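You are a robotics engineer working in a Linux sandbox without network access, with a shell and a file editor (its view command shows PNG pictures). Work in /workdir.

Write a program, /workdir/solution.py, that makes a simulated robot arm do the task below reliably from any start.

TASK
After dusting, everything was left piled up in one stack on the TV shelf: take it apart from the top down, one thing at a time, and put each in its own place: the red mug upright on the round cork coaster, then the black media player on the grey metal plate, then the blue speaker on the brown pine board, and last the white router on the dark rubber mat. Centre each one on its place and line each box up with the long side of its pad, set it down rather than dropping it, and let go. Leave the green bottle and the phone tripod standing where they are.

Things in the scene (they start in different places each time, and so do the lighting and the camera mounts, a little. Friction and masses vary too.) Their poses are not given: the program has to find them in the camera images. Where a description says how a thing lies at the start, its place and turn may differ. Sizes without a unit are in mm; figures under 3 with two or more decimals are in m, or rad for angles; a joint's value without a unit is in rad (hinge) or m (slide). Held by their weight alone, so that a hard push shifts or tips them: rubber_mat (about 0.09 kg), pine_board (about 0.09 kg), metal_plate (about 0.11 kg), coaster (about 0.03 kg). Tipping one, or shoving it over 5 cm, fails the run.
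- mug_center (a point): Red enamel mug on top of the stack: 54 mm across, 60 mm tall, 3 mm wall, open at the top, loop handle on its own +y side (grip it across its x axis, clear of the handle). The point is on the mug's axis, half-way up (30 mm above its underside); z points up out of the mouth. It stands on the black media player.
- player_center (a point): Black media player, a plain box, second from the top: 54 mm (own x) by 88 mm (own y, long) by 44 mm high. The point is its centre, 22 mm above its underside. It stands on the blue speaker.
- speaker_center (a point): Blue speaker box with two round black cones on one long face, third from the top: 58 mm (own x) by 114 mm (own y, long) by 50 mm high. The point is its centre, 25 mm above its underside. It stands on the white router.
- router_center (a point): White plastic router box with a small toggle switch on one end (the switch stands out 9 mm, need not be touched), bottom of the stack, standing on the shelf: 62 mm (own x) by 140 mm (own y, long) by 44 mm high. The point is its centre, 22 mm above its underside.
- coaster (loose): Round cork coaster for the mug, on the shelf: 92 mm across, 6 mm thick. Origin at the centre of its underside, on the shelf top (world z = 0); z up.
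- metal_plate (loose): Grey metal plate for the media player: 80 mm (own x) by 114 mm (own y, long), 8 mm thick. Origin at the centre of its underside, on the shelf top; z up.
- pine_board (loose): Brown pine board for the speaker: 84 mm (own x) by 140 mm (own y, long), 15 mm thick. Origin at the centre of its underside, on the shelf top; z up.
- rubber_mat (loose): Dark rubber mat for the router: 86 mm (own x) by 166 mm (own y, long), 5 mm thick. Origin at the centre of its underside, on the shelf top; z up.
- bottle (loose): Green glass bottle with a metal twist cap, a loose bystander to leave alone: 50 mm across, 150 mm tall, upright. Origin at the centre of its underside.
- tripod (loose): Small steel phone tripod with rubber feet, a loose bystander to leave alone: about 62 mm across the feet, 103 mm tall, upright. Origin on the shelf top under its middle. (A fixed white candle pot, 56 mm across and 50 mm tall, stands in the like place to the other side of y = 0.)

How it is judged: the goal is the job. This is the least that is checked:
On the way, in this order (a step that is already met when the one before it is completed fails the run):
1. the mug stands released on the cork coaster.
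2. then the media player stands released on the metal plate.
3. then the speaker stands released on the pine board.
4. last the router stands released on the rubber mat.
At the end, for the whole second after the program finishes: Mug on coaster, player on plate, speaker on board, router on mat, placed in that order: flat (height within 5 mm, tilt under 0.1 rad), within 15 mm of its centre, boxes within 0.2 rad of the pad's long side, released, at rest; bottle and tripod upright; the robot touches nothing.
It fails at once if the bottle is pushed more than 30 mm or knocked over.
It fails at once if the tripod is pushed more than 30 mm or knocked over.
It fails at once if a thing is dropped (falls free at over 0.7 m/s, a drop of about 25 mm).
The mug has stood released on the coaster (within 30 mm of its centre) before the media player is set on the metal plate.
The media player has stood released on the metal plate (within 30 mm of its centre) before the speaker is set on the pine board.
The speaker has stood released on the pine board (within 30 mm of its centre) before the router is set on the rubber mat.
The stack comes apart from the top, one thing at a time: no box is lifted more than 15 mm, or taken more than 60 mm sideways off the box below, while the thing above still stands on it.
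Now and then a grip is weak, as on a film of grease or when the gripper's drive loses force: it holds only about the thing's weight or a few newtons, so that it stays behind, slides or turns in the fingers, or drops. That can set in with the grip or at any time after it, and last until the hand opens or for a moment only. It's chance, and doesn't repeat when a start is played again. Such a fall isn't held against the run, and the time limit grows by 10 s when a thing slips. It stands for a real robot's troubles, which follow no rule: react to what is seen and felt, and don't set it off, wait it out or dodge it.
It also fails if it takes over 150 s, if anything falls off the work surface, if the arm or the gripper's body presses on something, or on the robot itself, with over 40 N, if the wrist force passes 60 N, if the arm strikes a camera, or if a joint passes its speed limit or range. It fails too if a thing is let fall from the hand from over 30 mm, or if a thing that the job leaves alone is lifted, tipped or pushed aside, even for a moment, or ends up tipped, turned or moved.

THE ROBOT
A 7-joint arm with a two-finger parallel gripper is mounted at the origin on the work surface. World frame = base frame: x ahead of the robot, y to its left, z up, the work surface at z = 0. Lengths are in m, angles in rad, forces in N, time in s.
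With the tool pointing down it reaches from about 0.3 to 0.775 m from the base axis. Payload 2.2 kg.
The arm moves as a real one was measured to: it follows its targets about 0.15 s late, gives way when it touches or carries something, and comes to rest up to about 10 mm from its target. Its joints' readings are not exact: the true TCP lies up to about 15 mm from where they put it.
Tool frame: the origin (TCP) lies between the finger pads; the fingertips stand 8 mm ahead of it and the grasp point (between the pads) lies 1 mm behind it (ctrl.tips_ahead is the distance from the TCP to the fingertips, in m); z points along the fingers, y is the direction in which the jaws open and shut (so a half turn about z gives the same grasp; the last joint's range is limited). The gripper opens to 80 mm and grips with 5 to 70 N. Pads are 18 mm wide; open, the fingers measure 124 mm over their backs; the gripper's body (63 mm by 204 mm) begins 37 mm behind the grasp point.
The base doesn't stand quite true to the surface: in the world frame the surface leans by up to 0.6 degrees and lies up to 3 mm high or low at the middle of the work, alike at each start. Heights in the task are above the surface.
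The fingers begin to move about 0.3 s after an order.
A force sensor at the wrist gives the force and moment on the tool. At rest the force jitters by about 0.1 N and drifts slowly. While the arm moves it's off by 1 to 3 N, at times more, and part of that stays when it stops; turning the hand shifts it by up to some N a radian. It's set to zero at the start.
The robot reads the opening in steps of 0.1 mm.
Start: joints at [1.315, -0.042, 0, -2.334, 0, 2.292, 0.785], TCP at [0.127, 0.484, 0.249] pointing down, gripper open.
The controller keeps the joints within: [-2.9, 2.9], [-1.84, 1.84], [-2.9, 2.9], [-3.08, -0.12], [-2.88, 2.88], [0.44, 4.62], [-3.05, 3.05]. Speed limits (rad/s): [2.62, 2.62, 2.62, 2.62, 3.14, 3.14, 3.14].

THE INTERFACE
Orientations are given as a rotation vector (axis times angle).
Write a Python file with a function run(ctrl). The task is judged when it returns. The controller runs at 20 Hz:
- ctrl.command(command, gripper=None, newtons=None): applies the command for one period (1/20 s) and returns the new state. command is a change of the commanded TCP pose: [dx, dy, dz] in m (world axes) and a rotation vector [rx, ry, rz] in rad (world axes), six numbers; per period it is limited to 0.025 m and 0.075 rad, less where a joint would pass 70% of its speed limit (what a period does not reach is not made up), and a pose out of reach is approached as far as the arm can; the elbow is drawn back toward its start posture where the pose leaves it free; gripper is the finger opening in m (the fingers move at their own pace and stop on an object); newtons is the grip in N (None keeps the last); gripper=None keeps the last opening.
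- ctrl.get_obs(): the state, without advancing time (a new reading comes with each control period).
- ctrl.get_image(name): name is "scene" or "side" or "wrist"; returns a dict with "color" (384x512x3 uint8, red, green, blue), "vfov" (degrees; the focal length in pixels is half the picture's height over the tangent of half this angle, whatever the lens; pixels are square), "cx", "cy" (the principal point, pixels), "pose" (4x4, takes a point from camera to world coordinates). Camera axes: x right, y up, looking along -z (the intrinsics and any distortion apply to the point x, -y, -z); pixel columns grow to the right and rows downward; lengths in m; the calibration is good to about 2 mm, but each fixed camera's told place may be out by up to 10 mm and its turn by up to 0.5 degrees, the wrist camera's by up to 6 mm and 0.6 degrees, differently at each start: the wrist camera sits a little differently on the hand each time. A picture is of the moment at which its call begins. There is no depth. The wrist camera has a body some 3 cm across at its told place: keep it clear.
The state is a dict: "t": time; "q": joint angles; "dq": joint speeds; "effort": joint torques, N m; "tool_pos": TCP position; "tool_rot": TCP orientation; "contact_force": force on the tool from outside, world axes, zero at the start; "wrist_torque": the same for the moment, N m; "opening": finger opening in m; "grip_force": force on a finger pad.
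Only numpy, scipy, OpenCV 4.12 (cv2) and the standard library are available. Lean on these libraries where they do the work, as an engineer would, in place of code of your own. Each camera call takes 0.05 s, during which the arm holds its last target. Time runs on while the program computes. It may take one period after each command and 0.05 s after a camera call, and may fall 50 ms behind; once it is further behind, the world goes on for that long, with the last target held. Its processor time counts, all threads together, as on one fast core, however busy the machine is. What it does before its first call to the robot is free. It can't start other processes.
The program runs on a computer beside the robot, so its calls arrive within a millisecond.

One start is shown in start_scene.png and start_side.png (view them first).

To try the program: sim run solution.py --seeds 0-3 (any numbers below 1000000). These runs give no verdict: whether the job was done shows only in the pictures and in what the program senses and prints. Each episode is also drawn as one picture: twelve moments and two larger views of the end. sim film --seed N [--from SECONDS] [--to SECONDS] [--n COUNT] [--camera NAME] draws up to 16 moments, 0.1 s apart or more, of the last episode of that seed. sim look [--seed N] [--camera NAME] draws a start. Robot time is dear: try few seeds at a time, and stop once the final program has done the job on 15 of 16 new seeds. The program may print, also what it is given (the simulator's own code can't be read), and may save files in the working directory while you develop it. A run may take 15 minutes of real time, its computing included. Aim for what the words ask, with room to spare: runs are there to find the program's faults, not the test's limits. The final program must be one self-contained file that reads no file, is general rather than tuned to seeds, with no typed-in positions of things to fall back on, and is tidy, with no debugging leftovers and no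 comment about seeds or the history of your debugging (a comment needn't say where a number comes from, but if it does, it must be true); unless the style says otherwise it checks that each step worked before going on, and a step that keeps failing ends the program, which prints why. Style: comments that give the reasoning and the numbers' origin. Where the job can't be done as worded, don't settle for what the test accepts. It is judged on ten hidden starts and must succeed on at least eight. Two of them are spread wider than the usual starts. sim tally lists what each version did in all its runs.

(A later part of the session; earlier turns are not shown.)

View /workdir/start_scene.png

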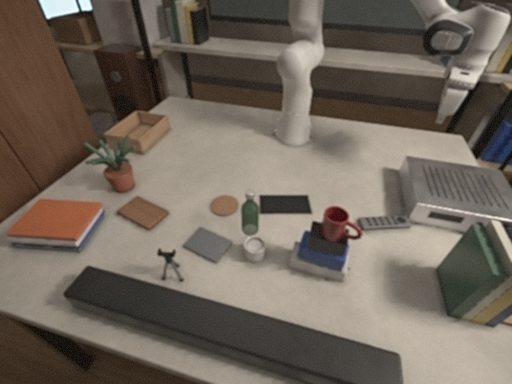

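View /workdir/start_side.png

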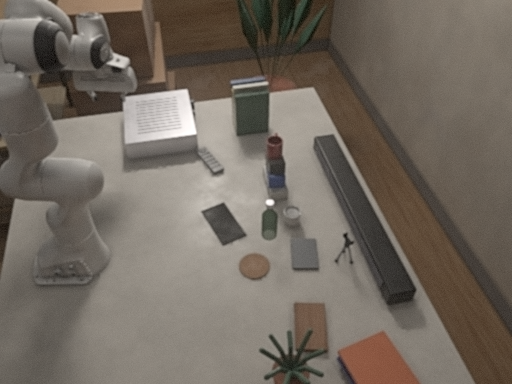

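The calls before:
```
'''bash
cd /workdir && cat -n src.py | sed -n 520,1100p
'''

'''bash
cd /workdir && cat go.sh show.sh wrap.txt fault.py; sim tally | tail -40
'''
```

```text
   520	def side_gaps(poses, boxes, obstacles):
   521	    """Level distance from each box to each obstacle, indexed [pose, box, obstacle]."""
   522	    dx, dy = (obstacles[:, k] - poses[:, k, None] for k in (0, 1))
   523	    c, s = np.cos(poses[:, 3, None]), np.sin(poses[:, 3, None])
   524	    x = np.abs((c * dx + s * dy)[:, None] - boxes[:, 0, None]) - boxes[:, 1, None]
   525	    y = np.abs((c * dy - s * dx)[:, None]) - boxes[:, 2, None]
   526	    return np.where((x > 0) & (y > 0), np.hypot(x, y), np.maximum(x, y)) - obstacles[:, 2]
   527	
   528	
   529	def clearance(pose, boxes, obstacles):
   530	    """The least room round the boxes at a pose; negative if they overlap something."""
   531	    side = side_gaps(pose[None], boxes, obstacles)[0]
   532	    above = pose[2] + boxes[:, 3, None] - obstacles[:, 3]
   533	    return np.where((side > 0) & (above > 0), np.hypot(side, above), np.maximum(side, above)).min(initial=1)
   534	
   535	
   536	def nearby(obstacles, xy, distance):
   537	    return obstacles[np.linalg.norm(obstacles[:, :2] - xy[:2], axis=1) < distance]
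   538	
   539	
   540	def safe_heights(poses, boxes, obstacles):
   541	    """The lowest TCP height at each pose that leaves room for map error and the arm's lag."""
   542	    near = side_gaps(poses, boxes, obstacles) < 0.030
   543	    return np.where(near, obstacles[:, 3] + 0.025 - boxes[:, 3, None], 0).max((1, 2), initial=0)
   544	
   545	
   546	def wrist_angle(xy, yaw):
   547	    """The last joint's angle for a hand that points down (0.785 at the start pose)."""
   548	    return 0.785 + np.arctan2(xy[1], xy[0]) - yaw
   549	
   550	
   551	def usable_yaws(xy, yaw, period=np.pi):
   552	    """The equivalents of a yaw that keep the last joint 0.25 rad inside its range."""
   553	    options = wrap(yaw, period) + period * np.arange(-8, 9)
   554	    return options[np.abs(wrist_angle(xy, options)) < 2.8]
   555	
   556	
   557	def plan_route(start, goal, boxes, obstacles, floor, carried=None, pads=()):
   558	    """Poses from above `start` to above `goal`, each as low as is safe.
   559	
   560	    With something `carried`, curved routes are tried too. The best one keeps
   561	    the load low and over bare shelf, so that a fall would do the least harm.
   562	    """
   563	    u = np.linspace(0, 1, 25)[:, None]
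   564	    chord = (goal - start)[:2]
   565	    across = np.array([-chord[1], chord[0]]) / max(np.linalg.norm(chord), 1e-6)
   566	    bends = [0.0] if carried is None else np.linspace(-0.24, 0.24, 9)
   567	    best, best_cost = None, np.inf
   568	    for first in bends:
   569	        for second in bends:
   570	            poses = start + u * (goal - start)
   571	            poses[:, :2] += 3 * u * (1 - u) * ((1 - u) * first + u * second) * across
   572	            radius = np.linalg.norm(poses[:, :2], axis=1)
   573	            run = np.r_[0, np.cumsum(np.linalg.norm(np.diff(poses[:, :2], axis=0), axis=1))]
   574	            close = obstacles[cdist(poses[:, :2], obstacles[:, :2]).min(0) < 0.2]
   575	            need = np.maximum(safe_heights(poses, boxes, close), floor)
   576	            need[0], need[-1] = max(need[0], start[2]), max(need[-1], goal[2])
   577	            poses[:, 2] = (need - np.abs(run[:, None] - run)).max(1)  # slopes of 45 degrees at most
   578	            strays = max(0, min(0.34, radius[0], radius[-1]) - radius.min(),
   579	                         radius.max() - max(0.73, radius[0], radius[-1]))
   580	            risk = 1 + 15 * (poses[:, 2] - floor)
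   581	            if carried is not None:
   582	                risk += 20 * np.clip(1 - side_gaps(poses, carried, close).min((1, 2), initial=1) / 0.06, 0, 1)
   583	                risk += 1.5 * (side_gaps(poses, carried, pads).min((1, 2)) < 0)
   584	            cost = risk.mean() * run[-1] + 200 * strays
   585	            if cost < best_cost:
   586	                best, best_cost = poses, cost
   587	    return best
   588	
   589	
   590	# ---------------------------------------------------------------- the arm
   591	
   592	PERIOD = 0.05
   593	
   594	
   595	def orientation(pose):
   596	    return Rotation.from_euler("ZYX", [pose[3], -pose[4], np.pi])
   597	
   598	
   599	# The arm's links (a, d, alpha) in modified Denavit-Hartenberg form: those of a Franka arm,
   600	# which reproduce the reported TCP from the reported joints.
   601	LINKS = np.array([[0, 0.333, 0], [0, 0, -1], [0, 0.316, 1], [0.0825, 0, 1],
   602	                  [-0.0825, 0.384, -1], [0, 0, 1], [0.088, 0, 1]]) * [1, 1, np.pi / 2]
   603	# How far each joint sticks behind its target through friction, from logged moves. The fifth
   604	# and the last joint creep on at rest, so they get only about half of their fitted value.
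   605	STICTION = np.array([0.001, 0.004, 0.001, 0.004, 0.006, 0.013, 0.005])
   606	
   607	
   608	JOINT_RANGE = np.array([[-2.9, 2.9], [-1.84, 1.84], [-2.9, 2.9], [-3.08, -0.12],
   609	                        [-2.88, 2.88], [0.44, 4.62], [-3.05, 3.05]])
   610	
   611	
   612	def kinematics(joints):
   613	    """The TCP's position, its orientation and the Jacobian."""
   614	    frame, frames = np.eye(4), []
   615	    for (a, d, alpha), angle in zip(LINKS, joints):
   616	        ca, sa, c, s = np.cos(alpha), np.sin(alpha), np.cos(angle), np.sin(angle)
   617	        frame = frame @ [[c, -s, 0, a], [s * ca, c * ca, -sa, -d * sa], [s * sa, c * sa, ca, d * ca], [0, 0, 0, 1]]
   618	        frames.append(frame)
   619	    axes, origins = np.array(frames)[:, :3, 2], np.array(frames)[:, :3, 3]
   620	    tcp = origins[-1] + 0.2112 * axes[-1]
   621	    return tcp, frame[:3, :3] @ turn(-np.pi / 4), np.hstack([np.cross(axes, tcp - origins), axes]).T
   622	
   623	
   624	def reachable(pose):
   625	    """Whether the arm can take a pose with its joints clear of their limits and its elbow bent."""
   626	    joints = np.array([np.arctan2(pose[1], pose[0]), 0.3, 0, -2.0, 0, 2.3, wrist_angle(pose, pose[3])])
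   627	    free = [0, 1, 3, 4, 5, 6]  # the controller keeps the third joint near zero
   628	    goal = orientation(pose)
   629	    for _ in range(20):
   630	        tcp, rotation, jac = kinematics(joints)
   631	        error = np.r_[pose[:3] - tcp, (goal * Rotation.from_matrix(rotation).inv()).as_rotvec()]
   632	        if np.abs(error).max() < 1e-3:
   633	            return joints[3] < -0.8 and np.all(np.abs(joints - JOINT_RANGE.mean(1)) < np.ptp(JOINT_RANGE, axis=1) / 2 - 0.15)
   634	        joints[free] += np.clip(np.linalg.lstsq(jac[:, free], error, rcond=0.01)[0], -0.4, 0.4)
   635	    return False
   636	
   637	
   638	class Arm:
   639	    """Smooth moves. Joint friction is allowed for, and what error is left is trimmed out."""
   640	
   641	    def __init__(self, ctrl):
   642	        self.ctrl = ctrl
   643	        self.state = ctrl.get_obs()
   644	        position = self.state["tool_pos"]
   645	        yaw = Rotation.from_rotvec(self.state["tool_rot"]).as_euler("ZYX")[0]
   646	        self.pose = np.r_[position, yaw, 0.0]
   647	        self.trail = [self.pose] * 5  # the arm is three to four periods behind its target
   648	        self.lean = np.zeros(7)  # -1..1: which way each joint's friction is being led
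   649	
   650	    @property
   651	    def position(self):
   652	        return np.array(self.state["tool_pos"])
   653	
   654	    @property
   655	    def force(self):
   656	        return np.array(self.state["contact_force"])
   657	
   658	    def error(self):
   659	        due = self.trail[0]
   660	        twist = orientation(due) * Rotation.from_rotvec(self.state["tool_rot"]).inv()
   661	        return np.r_[due[:3] - self.position, twist.as_rotvec()]
   662	
   663	    def step(self, pose, trim, **gripper):
   664	        """Advance one period. `trim` is the share of the error made up; use 0 in contact."""
   665	        change = np.r_[pose[:3] - self.pose[:3], (orientation(pose) * orientation(self.pose).inv()).as_rotvec()]
   666	        limit = np.repeat([0.008, 0.03], 3)
   667	        change += trim * np.clip(self.error(), -limit, limit)
   668	        # Without this lead, the hand swerves by 10 mm whenever a vertical move reverses.
   669	        jac = kinematics(self.state["q"])[2]
   670	        lean = np.clip(self.lean + np.linalg.pinv(jac, 0.02) @ change / 0.003, -1, 1)
   671	        self.state = self.ctrl.command(change + jac @ (STICTION * (lean - self.lean)), **gripper)
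   672	        self.lean = lean
   673	        self.pose = np.array(pose)
   674	        self.trail = self.trail[1:] + [self.pose]
   675	
   676	    def wait(self, seconds):
   677	        """Hold still; returns the mean force."""
   678	        forces = []
   679	        for _ in range(round(seconds / PERIOD)):
   680	            self.step(self.pose, trim=0)
   681	            forces.append(self.force)
   682	        return np.mean(forces, axis=0)
   683	
   684	    def settle(self, tolerance, stop=None):
   685	        """Trim the error until the arm is at rest near its target, for 1.2 s at most."""
   686	        self.wait(0.15)
   687	        for _ in range(21):
   688	            self.step(self.pose, trim=0.1)
   689	            error = self.error()
   690	            close = np.linalg.norm(error[:3]) < tolerance and np.linalg.norm(error[3:]) < 6 * tolerance
   691	            if (close and np.abs(self.state["dq"]).max() < 0.04) or (stop and stop()):
   692	                return
   693	
   694	    def follow(self, poses, speed, stop=None, trim=0.02, ease=8):
   695	        """Move through the poses; returns False if `stop()` ended the move early."""
   696	        poses = np.vstack([self.pose, poses])
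   697	        legs = np.diff(poses, axis=0)
   698	        # 1.2 rad/s of turn is inside the controller's 0.075 rad a period.
   699	        times = np.maximum(np.linalg.norm(legs[:, :3], axis=1) / speed, np.linalg.norm(legs[:, 3:], axis=1) / 1.2)
   700	        times = np.r_[0, np.cumsum(times + 1e-9)]
   701	        ticks = np.arange(2 - ease, times[-1] / PERIOD + ease + 1) * PERIOD
   702	        # A running mean over `ease` periods softens the start, the corners and the stop.
   703	        track = [np.convolve(np.interp(ticks, times, column), np.ones(ease) / ease, "valid") for column in poses.T]
   704	        for pose in np.transpose(track):
   705	            self.step(pose, trim)
   706	            if stop and stop():
   707	                return False
   708	        return True
   709	
   710	    def shifted(self, dz):
   711	        return self.pose + [0, 0, dz, 0, 0]
   712	
   713	    def halt(self):
   714	        """Take back the part of a move that the arm has not yet made."""
   715	        self.follow([np.r_[self.position, self.pose[3:]]], 0.3, trim=0, ease=1)
   716	        self.trail = [self.pose] * 5
   717	
   718	    def grip(self, opening, newtons):
   719	        """Order an opening and wait until the fingers have stopped."""
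   720	        self.step(self.pose, trim=0, gripper=opening, newtons=newtons)
   721	        self.wait(0.4)  # they start 0.3 s late
   722	        for _ in range(30):
   723	            before = self.state["opening"]
   724	            self.wait(0.1)
   725	            if abs(self.state["opening"] - before) < 0.0003:
   726	                return
   727	
   728	
   729	# ---------------------------------------------------------------- the job
   730	
   731	OPEN = 0.080
   732	GRIP_FORCE = 65  # the loads weigh only 1.5 to 4 N, but a box gripped near its end must not swing
   733	SIDEWAYS = 0.1 * np.array([1, 1, 0, 1, 1, 1])  # trim for vertical moves, which may end in contact
   734	CAMERA_IN_TOOL = np.array([0.0785, 0, -0.0842])  # its told place
   735	CAMERA_TILT = 0.366  # its told pose looks back toward the fingers by this much
   736	LOOK_PITCH = 0.2  # brings the spot under the camera well into the picture
   737	
   738	
   739	@dataclass
   740	class Hold:
   741	    """One way to move a thing."""
   742	    pick: np.ndarray  # hand poses
   743	    place: np.ndarray
   744	    load: np.ndarray  # the thing as a box that moves with the hand
   745	    room: float  # the least clearance from the bottle and the tripod
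   746	
   747	
   748	def hand_centre(pose):
   749	    return pose[:3] - orientation(pose).apply([0, 0, 0.05])
   750	
   751	
   752	def differs(yaw, body):
   753	    """Whether a body still needs a look from this side. Errors cancel only from the same side."""
   754	    return body.seen_from is None or abs(wrap(yaw - body.seen_from)) > 1.1
   755	
   756	
   757	class Job:
   758	    def __init__(self, ctrl):
   759	        self.ctrl, self.arm = ctrl, Arm(ctrl)
   760	        self.bodies = {}  # the latest estimate for each thing and pad
   761	        self.stacked = [thing for thing, _ in JOBS]  # those not yet touched
   762	        self.levels = []  # the shelf's height, as each close look found it
   763	        self.bumps = []  # where the hand has met something that is not on the map
   764	        self.falls = []  # (thing, place) for each fall
   765	
   766	    def say(self, text):
   767	        print(f"{self.arm.state['t']:6.1f} s  {text}")
   768	
   769	    @property
   770	    def level(self):
   771	        return np.median(self.levels) if self.levels else 0.0
   772	
   773	    # ---- looking
   774	
   775	    def shoot(self):
   776	        state = self.ctrl.get_obs()
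   777	        return self.ctrl.get_image("wrist"), state
   778	
   779	    def wrist_view(self, image):
   780	        # The exposure changes from picture to picture, but lit shelf fills a good part of each.
   781	        brightness = np.percentile(image["color"][:270:4, ::4, 1], 78)
   782	        view = View(image, self.shelf_rgb * brightness / self.shelf_rgb[1], self.offset)
   783	        left, right, top = (int(mark) for mark in self.marks)
   784	        for finger in ([[left + 4, top - 5], [left - 55, top - 5], [0, top + 35], [0, 384], [left + 4, 384]],
   785	                       [[right - 4, top - 5], [right + 55, top - 5], [512, top + 35], [512, 384], [right - 4, 384]]):
   786	            cv2.fillConvexPoly(view.clear, np.array(finger), 0)
   787	        return view
   788	
   789	    def sweep(self):
   790	        """Pictures looking straight down from five places that cover all the arm's reach."""
   791	        arm = self.arm
   792	        route = [arm.shifted(max(0, 0.33 - arm.pose[2]))]  # above the stack and the clutter
   793	        shots = []
   794	        for y in np.linspace(0.36, -0.36, 5) * (1 if arm.pose[1] > 0 else -1):
   795	            arm.follow(route + [[0.48, y, 0.51, 0, CAMERA_TILT]], 0.4)
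   796	            arm.wait(0.25)
   797	            shots.append(self.shoot())
   798	            route = []
   799	        return shots
   800	
   801	    def survey(self):
   802	        """Find everything to within about 10 mm."""
   803	        fixed = [self.ctrl.get_image(name) for name in ("scene", "side")]
   804	        shots = self.sweep()
< truncated lines 286-355 >
...p[:2], s.length / 2 + 0.015, self.bodies[s].top[2]]
   875	                 for s in self.stacked if s is not without]
   876	        return (self.bystanders + lift, np.vstack(moved + [np.empty((0, 4))]),
   877	                self.clutter + lift, np.reshape(stack, (-1, 4)))
   878	
   879	    def obstacles(self, without=None):
   880	        return np.vstack(self.obstacle_groups(without))
   881	
   882	    def travel(self, goal, speed, without=None):
   883	        """Move the empty hand over whatever is in the way, and down toward a pose as far as is safe."""
   884	        start, obstacles = self.arm.pose, self.obstacles(without)
   885	        boxes = np.vstack([hand_boxes(pose[4]) for pose in (start, goal)])
   886	        route = plan_route(start, goal, boxes, obstacles, min(start[2], goal[2]))
   887	        end = goal.copy()
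   888	        end[2] = max(goal[2], safe_heights(goal[None], hand_boxes(goal[4]), obstacles)[0])
   889	        self.arm.follow(np.vstack([route, end]), speed)
   890	
   891	    def view_from_above(self, body, yaw, distance):
   892	        """A picture taken from over the body's top face, so that its sides are hidden."""
   893	        for option in yaw + np.array([0, 0.35, -0.35, 0.7, -0.7, np.pi, -np.pi]):
   894	            pose = np.array([0, 0, 0, option, LOOK_PITCH])
   895	            # Standing a little toward a box's near end keeps its far end clear of the fingers.
   896	            ahead = 0 if body.shape.round else body.shape.length / 5 * np.cos(option - body.yaw)
   897	            pose[:3] = body.top + turn(body.yaw) @ [ahead, 0, distance] - orientation(pose).apply(CAMERA_IN_TOOL)
   898	            if reachable(pose):
   899	                self.travel(pose, 0.35)
   900	                self.arm.settle(0.008)
   901	                return self.wrist_view(self.shoot()[0])
   902	        raise Failure(f"the {body.shape.name} is out of reach")
   903	
   904	    def measure(self, guess, yaw, slack):
   905	        """Measure a body whose height is known to within `slack`; None if it is not there."""
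   906	        shape, side = guess.shape, yaw
   907	        heights = guess.top[2] + np.linspace(-slack, slack, 1 + int(np.ceil(slack / 0.003)))
   908	        # A pad is viewed from the same place as the thing on it will be, so the two compare well.
   909	        distance = 0.17 + sum(thing.height for thing, pad in JOBS if pad is shape)
   910	        for _ in range(3):
   911	            view = self.view_from_above(guess, side, distance)
   912	            body, score = find_near(view, shape, guess.top, heights, 0.04)
   913	            self.say(f"{shape.name} {body.top} {body.yaw:.2f} {score:.2f} moved {(body.top - guess.top) * 1000} from {view.centre[2] - body.top[2]:.2f}")  # DBG
   914	            DBG.append((view, body))  # DBG
   915	            if score < 0.4:
   916	                return None
   917	            under_camera = turn(-body.yaw) @ (view.centre - body.top)
   918	            good = np.all(np.abs(under_camera[:2]) < np.array([shape.length, shape.width]) / 2 - 0.003)
   919	            if shape is MUG:
   920	                body.yaw = handle_yaw(view, body)
   921	                if body.yaw is None:
   922	                    body.yaw, good, side = guess.yaw, False, side + 1.0
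   923	            elif not shape.round:
   924	                twist = wrap(body.yaw - side, np.pi)
   925	                good, side = good and abs(twist) < 0.8, side + twist
   926	            if good:
   927	                return replace(body, seen_from=yaw)
   928	            guess = body
   929	        return None
   930	
   931	    def search(self, shape):
   932	        """Find a thing that is not where it was expected, starting from its last known place."""
   933	        guess = self.bodies[shape]
   934	        view = self.view_from_above(guess, self.arm.pose[3], 0.30)
   935	        supports = [self.level, self.level + BOARD.height] + [self.bodies[s].top[2] for s in self.stacked if s is not shape]
   936	        body, score = find_near(view, shape, guess.top, np.array(supports) + shape.height, 0.12)
   937	        self.say(f"search {shape.name} {body.top} {body.yaw:.2f} {score:.2f}")  # DBG
   938	        DBG.append((view, body))  # DBG
   939	        found = self.measure(body, self.arm.pose[3], 0.015) if score > 0.35 else None
   940	        if found is None:
   941	            views = [self.wrist_view(image) for image, _ in self.sweep()]
   942	            body, score = find_anywhere(views, shape, self.level + shape.height + 0.005)
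   943	            found = self.measure(body, self.arm.pose[3], 0.015) if score > 0.3 else None
   944	        if found is None:
   945	            raise Failure(f"cannot find the {shape.name} standing upright")
   946	        return found
   947	
   948	    def look_at_pad(self, shape, yaw):
   949	        guess = replace(self.bodies[shape], top=np.r_[self.bodies[shape].top[:2], self.level + shape.height])
   950	        # The first look has to allow for the arm's whole height error, later ones for the shelf's lean.
   951	        pad = self.measure(guess, yaw, 0.008 if self.levels else 0.018)
   952	        if pad is None:
   953	            raise Failure(f"cannot see the {shape.name} from close by")
   954	        self.bodies[shape] = pad
   955	        self.levels.append(pad.top[2] - shape.height)
   956	
   957	    def look_at_thing(self, shape, yaw):
   958	        guess = self.bodies[shape]
   959	        if shape is MUG and shape in self.stacked:
   960	            guess.top[2] = self.level + sum(thing.height for thing, _ in JOBS)
   961	        thing = self.bodies[shape] = self.measure(guess, yaw, 0.008) or self.search(shape)
   962	        if shape in self.stacked:  # it tells roughly how the boxes under it lie
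   963	            for above, below in zip(self.stacked, self.stacked[1:]):
   964	                self.bodies[below] = Body(below, self.bodies[above].top - [0, 0, above.height], thing.yaw)
   965	
   966	    # ---- handling
   967	
   968	    def choose_hold(self, thing, pad):
   969	        """The best way to grip the thing, given the room round it and round its pad.
   970	
   971	        The plain choice is an upright hand and a deep grip at the middle. The grip is made
   972	        shallower, moved along a box or pitched only to gain room for the hand's wide body.
   973	        """
   974	        shape = thing.shape
   975	        if shape is MUG:  # up to 0.6 rad off the handle's line, the fingers still miss the handle
   976	            picks = [(y, 2 * abs(a)) for a in (0, -0.3, 0.3, -0.6, 0.6) for y in usable_yaws(thing.top, thing.yaw + a)]
   977	            places = [(y, 0) for y in usable_yaws(pad.top, 0, np.pi / 6)]
   978	            shifts, pitches = [0], [0]
   979	        else:
   980	            picks = [(y, 0) for y in usable_yaws(thing.top, thing.yaw)]
   981	            places = [(y, 0) for y in usable_yaws(pad.top, pad.yaw)]
   982	            shifts = [s for s in np.arange(-5, 6) * 0.011 if abs(s) < shape.length / 2 - 0.010]  # pads stay on it
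   983	            pitches = [0, 0.2, 0.4, 0.6, 0.75, 0.9, -0.2, -0.4, -0.6, -0.75]
   984	        groups = self.obstacle_groups(shape)[:3]  # the grip's depth sees to the stack below
   985	        round_thing, round_pad = ([nearby(group, body.top, 0.33) for group in groups] for body in (thing, pad))
   986	
   987	        def rate(body, top, yaw, depth, shift, pitch, boxes, around):
   988	            pose = np.r_[top + turn(yaw) @ [shift, 0, -depth], yaw, pitch]
   989	            rooms = [clearance(pose, boxes, group) for group in around]
   990	            # A nudge ruins a bystander and spoils a placed thing; clutter is fixed and can be felt.
   991	            cost = sum(weight * (max(0, wanted - room) / 0.01) ** 2
   992	                       for room, wanted, weight in zip(rooms, (0.020, 0.012, 0.012), (4, 3, 1.5)))
   993	            cost += sum(8 * np.exp(-np.sum((hand_centre(pose) - bump)[:2] ** 2) / 0.025 ** 2) for bump in self.bumps)
   994	            return cost + 0.8 * (body.seen_from is not None and differs(yaw, body)), pose, rooms[0]
   995	
   996	        options = []
   997	        # 24 mm deep leaves 12 mm under the fingertips and 14 mm under the hand's body.
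   998	        for depth, shift, pitch in product((0.024, 0.018, 0.012), shifts, pitches):
   999	            load = np.array([[-shift, shape.length / 2, shape.width / 2, depth - shape.height]])
  1000	            upper = hand_boxes(pitch, HAND_PARTS[1:])
  1001	            if np.any((np.abs(upper[:, 0] + shift) < upper[:, 1] + shape.length / 2) & (upper[:, 3] < depth + 0.006)):
  1002	                continue  # the hand's body would land on the thing
  1003	            if upper[:, 3].min() < load[0, 3] + 0.008:
  1004	                continue  # or the camera on whatever the thing stands on
  1005	            boxes = hand_boxes(pitch)
  1006	            base = 100 * (0.024 - depth) + 2500 * shift ** 2 + 30 * abs(shift) + 2.5 * abs(pitch)
  1007	            for pick_yaw, skew in picks:
  1008	                pick_cost, pick, pick_room = rate(thing, thing.top, pick_yaw, depth, shift, pitch, boxes, round_thing)
  1009	                if shape is MUG:
  1010	                    extra = (HANDLE_REACH - shape.width / 2) / 2
  1011	                    load = np.array([[extra * np.sign(np.cos(thing.yaw - pick_yaw)), shape.width / 2 + extra,
  1012	                                      shape.width / 2, depth - shape.height]])
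  1013	                for place_yaw, _ in places:
  1014	                    place_cost, place, place_room = rate(pad, pad.top + [0, 0, shape.height], place_yaw, depth, shift, pitch,
  1015	                                                         np.vstack([boxes, load]) if shape is MUG else boxes, round_pad)
  1016	                    turning = 0.15 * abs(pick_yaw - self.arm.pose[3]) + 0.3 * abs(place_yaw - pick_yaw)
  1017	                    options.append((base + skew + pick_cost + place_cost + turning,
  1018	                                    Hold(pick, place, load, min(pick_room, place_room))))
  1019	        for cost, hold in sorted(options, key=lambda option: option[0]):
  1020	            if all(reachable(pose + [0, 0, dz, 0, 0]) for pose in (hold.pick, hold.place) for dz in (0, 0.08)):
  1021	                self.say(f"   hold {hold.pick} {hold.place} {hold.load[0]} room {hold.room * 1000:.0f} cost {cost:.1f}")  # DBG
  1022	                return hold
  1023	        raise Failure(f"the {shape.name} or its place is out of reach")
  1024	
  1025	    def prepare(self, shape, pad_shape):
  1026	        """Settle on a hold, looking at the pad and the thing from the sides it calls for."""
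  1027	        for _ in range(5):
  1028	            thing, pad = self.bodies[shape], self.bodies[pad_shape]
  1029	            hold = self.choose_hold(thing, pad)
  1030	            under, over = cylinders(pad), cylinders(thing)
  1031	            overlap = (under[:, 2, None] + over[:, 2] - cdist(under[:, :2], over[:, :2])).max()
  1032	            if differs(hold.place[3], pad) and (shape in self.stacked or overlap < 0.005):
  1033	                self.look_at_pad(pad_shape, hold.place[3])
  1034	            elif differs(hold.pick[3], thing):
  1035	                self.look_at_thing(shape, hold.pick[3])
  1036	            else:
  1037	                break
  1038	        hold = self.choose_hold(self.bodies[shape], self.bodies[pad_shape])
  1039	        if hold.room < -0.003:  # the hand's corners are rounded, so a little overlap is not a touch
  1040	            raise Failure(f"no way to move the {shape.name} without touching the bottle or the tripod")
  1041	        return hold
  1042	
  1043	    def holding(self, shape):
  1044	        return abs(self.arm.state["opening"] - shape.width) < 0.006
  1045	
  1046	    def grasp(self, thing, hold):
  1047	        """Come down on the thing and close on it; returns whether it is between the fingers."""
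  1048	        arm, shape = self.arm, thing.shape
  1049	        self.travel(np.r_[hold.pick[:2], thing.top[2] + 0.025, hold.pick[3:]], 0.25, without=shape)
  1050	        arm.settle(0.003)
  1051	        free = arm.force
  1052	
  1053	        def met():  # in free motion the reading strays by 3 N at most
  1054	            return np.linalg.norm(arm.force - free) > 5
  1055	
  1056	        if arm.follow([hold.pick], 0.07, stop=met, trim=SIDEWAYS):
  1057	            arm.settle(0.002, stop=met)
  1058	        if met():
  1059	            arm.halt()
  1060	            short = arm.pose[2] + 0.002 - hold.pick[2]
  1061	            self.say(f"the hand met something {short * 1000:.0f} mm above its grip on the {shape.name}")
  1062	            if hold.pick[2] + short > thing.top[2] - 0.010:
  1063	                self.bumps.append(hand_centre(hold.pick))
  1064	                return False
  1065	            arm.follow([arm.shifted(0.002)], 0.02, ease=2)  # deep enough: grip it here
  1066	            hold.pick[2] += short
  1067	            hold.place[2] += short
  1068	            hold.load[0, 3] -= short
  1069	        arm.grip(0, GRIP_FORCE)
  1070	        self.say(f"grip {arm.state['opening']:.4f} {arm.state['grip_force']:.1f} err {arm.error()[:3] * 1000}")  # DBG
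  1071	        if not self.holding(shape):
  1072	            self.say(f"the fingers closed to {arm.state['opening'] * 1000:.0f} mm, which is not the {shape.name}")
  1073	        return self.holding(shape)
  1074	
  1075	    def rise(self, height):
  1076	        """Go straight up by `height`, and on until past the top of a bystander that is close."""
  1077	        arm = self.arm
  1078	        clear = safe_heights(arm.pose[None], hand_boxes(arm.pose[4]), self.obstacle_groups(None)[0])[0]
  1079	        height = max(height, clear - 0.015 - arm.pose[2])
  1080	        # Slowly at first, while the joints' friction changes sides.
  1081	        arm.follow([arm.shifted(0.008), arm.shifted(height)], [0.03, 0.11], trim=SIDEWAYS)
  1082	
  1083	    def lift(self, thing):
  1084	        """Lift straight up; returns whether the grip has stayed firm.
  1085	
  1086	        48 mm takes the fingertips clear of a thing that stays behind, so that the
  1087	        move that follows cannot drag it off the stack.
  1088	        """
  1089	        arm = self.arm
  1090	        before = self.wrist_view(self.shoot()[0])
  1091	        self.rise(0.048)
  1092	        arm.wait(0.15)
  1093	        after = self.wrist_view(self.shoot()[0])
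  1094	        return arm.state["grip_force"] > GRIP_FORCE / 3 and not has_shifted(before, after, thing)
  1095	
  1096	    def carry(self, shape, load, goal):
  1097	        """Bring the load over a pose; returns whether it is still in the hand."""
  1098	        arm = self.arm
  1099	        pads = np.vstack([cylinders(self.bodies[pad]) for _, pad in JOBS])
  1100	        boxes = np.vstack([hand_boxes(goal[4]), load])
```

```text
#!/bin/bash
cd /workdir; cat src.py $2 wrap.txt > dev.py; sim run dev.py --seeds $1 > out.txt; cat out.txt >> all.txt
awk '/^seed [0-9]+:/{s=$2; sub(":","",s)} /FILE/{system("mv " $2 " data/run" s ".pkl")}' out.txt; grep -v FILE out.txt
awk '/ hold /{h=$0;next} / grip [0-9]/{sub(/^ *[0-9.]+ s +/,"        ",h);print h} {print}' out.txt | grep -v -e FILE -e 'route z' -e TRIPOD -e '^ *[67]\.[0-9] s.*[0-9]$' -e printed: -e drawn | grep -v -E '\] -?[0-9.]+ (0\.[6-9][0-9]|1\.00) moved' | sed 's/  peaks.*limit): /  /' | cut -c1-170

DBG=[]
FAULT=globals().get('FAULT')
_run=run
def run(ctrl):
    import pickle,time,traceback,os
    np.set_printoptions(precision=3,suppress=True,linewidth=200)
    D={'img':[],'log':[]}
    class P:
        tips_ahead=ctrl.tips_ahead
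        def get_obs(s): return ctrl.get_obs()
        def command(s,c,**k):
            if FAULT: k=FAULT(J[0],k)
            o=ctrl.command(c,**k); D['log'].append((np.array(c),k,o)); return o
        def get_image(s,n):
            o=ctrl.get_obs(); im=ctrl.get_image(n); D['img'].append((n,im,o)); return im
    J=[];init=Job.__init__
    def hook(s,c): init(s,c);J.append(s)
    Job.__init__=hook
    try: _run(P())
    except Exception: print(traceback.format_exc())
    finally:
        j=J[0]
        if hasattr(j,'bystanders'):
            cl=[]
            for c,k,o in D['log']:
                e=Rotation.from_rotvec(o['tool_rot']).as_euler('ZYX');p=np.r_[o['tool_pos'],e[0],-e[1]]
                cl.append((clearance(p,hand_boxes(round(p[4]*50)/50),j.bystanders+[0,0,0,j.level]),o['t']))
            print('least room %.1f mm at %.1f s'%(min(cl)[0]*1000,min(cl)[1]))
        D['fits']=[(np.clip(v.rgb*150,0,255).astype(np.uint8),v.project(outline(b.shape,40)[0]@turn(b.yaw or 0).T+b.top),b.shape.name,b.top,b.yaw,v.centre) for v,b in DBG]
        fn='data/r_%d.pkl'%(int(time.time()*1e4)%10**9);print('FILE',fn)
        pickle.dump(D,open(fn,'wb'))

import random,time as _t
_rng=random.Random(int(_t.time()*1e6))
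_F={'n':None,'done':set(),'hold':0}
_carry,_lift=Job.carry,Job.lift
_plan={s:m for s,m in zip(_rng.sample([MUG,PLAYER,SPEAKER,ROUTER],2),('stay','drop'))}
def _c(self,shape,load,goal):
    if _plan.get(shape)=='drop' and shape not in _F['done']:
        _F['done'].add(shape);_F['n']=int(np.linalg.norm((goal-self.arm.pose)[:2])/.22*20*_rng.uniform(.3,1.1))+2;_F['w']=shape.width;_F['len']=3
    return _carry(self,shape,load,goal)
def _l(self,thing):
    if _plan.get(thing.shape)=='stay' and thing.shape not in _F['done']:
        _F['done'].add(thing.shape);self.arm.grip(thing.shape.width+.003,50);_F['n']=None;_F['hold']=14
    return _lift(self,thing)
Job.carry,Job.lift=_c,_l
def FAULT(job,k):
    if _F['n'] is not None:
        _F['n']-=1
        if _F['n']<=0:
            _F['n']=None;_F['hold']=6;print('INJECT drop',job.arm.state['t'],job.arm.position);return dict(gripper=_F['w']+.004)
    elif _F['hold']:
        _F['hold']-=1
        if not _F['hold']: return dict(gripper=0)
    return k
version 1, probe.py: 2 runs, on seeds 0-1; peak wrist force 1 N, highest fall 0 mm, largest shift of a thing to be left alone 0 mm
version 2, probe.py: 6 runs, on seeds 2-7; peak wrist force 2 N, highest fall 0 mm, largest shift of a thing to be left alone 0 mm
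version 3, dev.py: 1 runs, on seeds 2; peak wrist force 15 N, highest fall 6 mm, largest shift of a thing to be left alone 0 mm
version 4, dev.py: 4 runs, on seeds 3-6; peak wrist force 12 N, highest fall 0 mm, largest shift of a thing to be left alone 0 mm
version 5, dev.py: 2 runs, on seeds 3,5; peak wrist force 9 N, highest fall 0 mm, largest shift of a thing to be left alone 0 mm
version 6, dev.py: 4 runs, on seeds 7-10; peak wrist force 8 N, highest fall 0 mm, largest shift of a thing to be left alone 0 mm
version 7, dev.py: 4 runs, on seeds 9,11-13; peak wrist force 8 N, highest fall 1 mm, largest shift of a thing to be left alone 0 mm
version 8, dev.py: 2 runs, on seeds 14-15; peak wrist force 14 N, highest fall 110 mm, largest shift of a thing to be left alone 132 mm
version 9, dev.py: 20 runs, on seeds 16-35; peak wrist force 2 N, highest fall 0 mm, largest shift of a thing to be left alone 0 mm
version 10, dev.py: 4 runs, on seeds 15-16,18,27; peak wrist force 7 N, highest fall 0 mm, largest shift of a thing to be left alone 0 mm
The program as it stands hasn't run.
```

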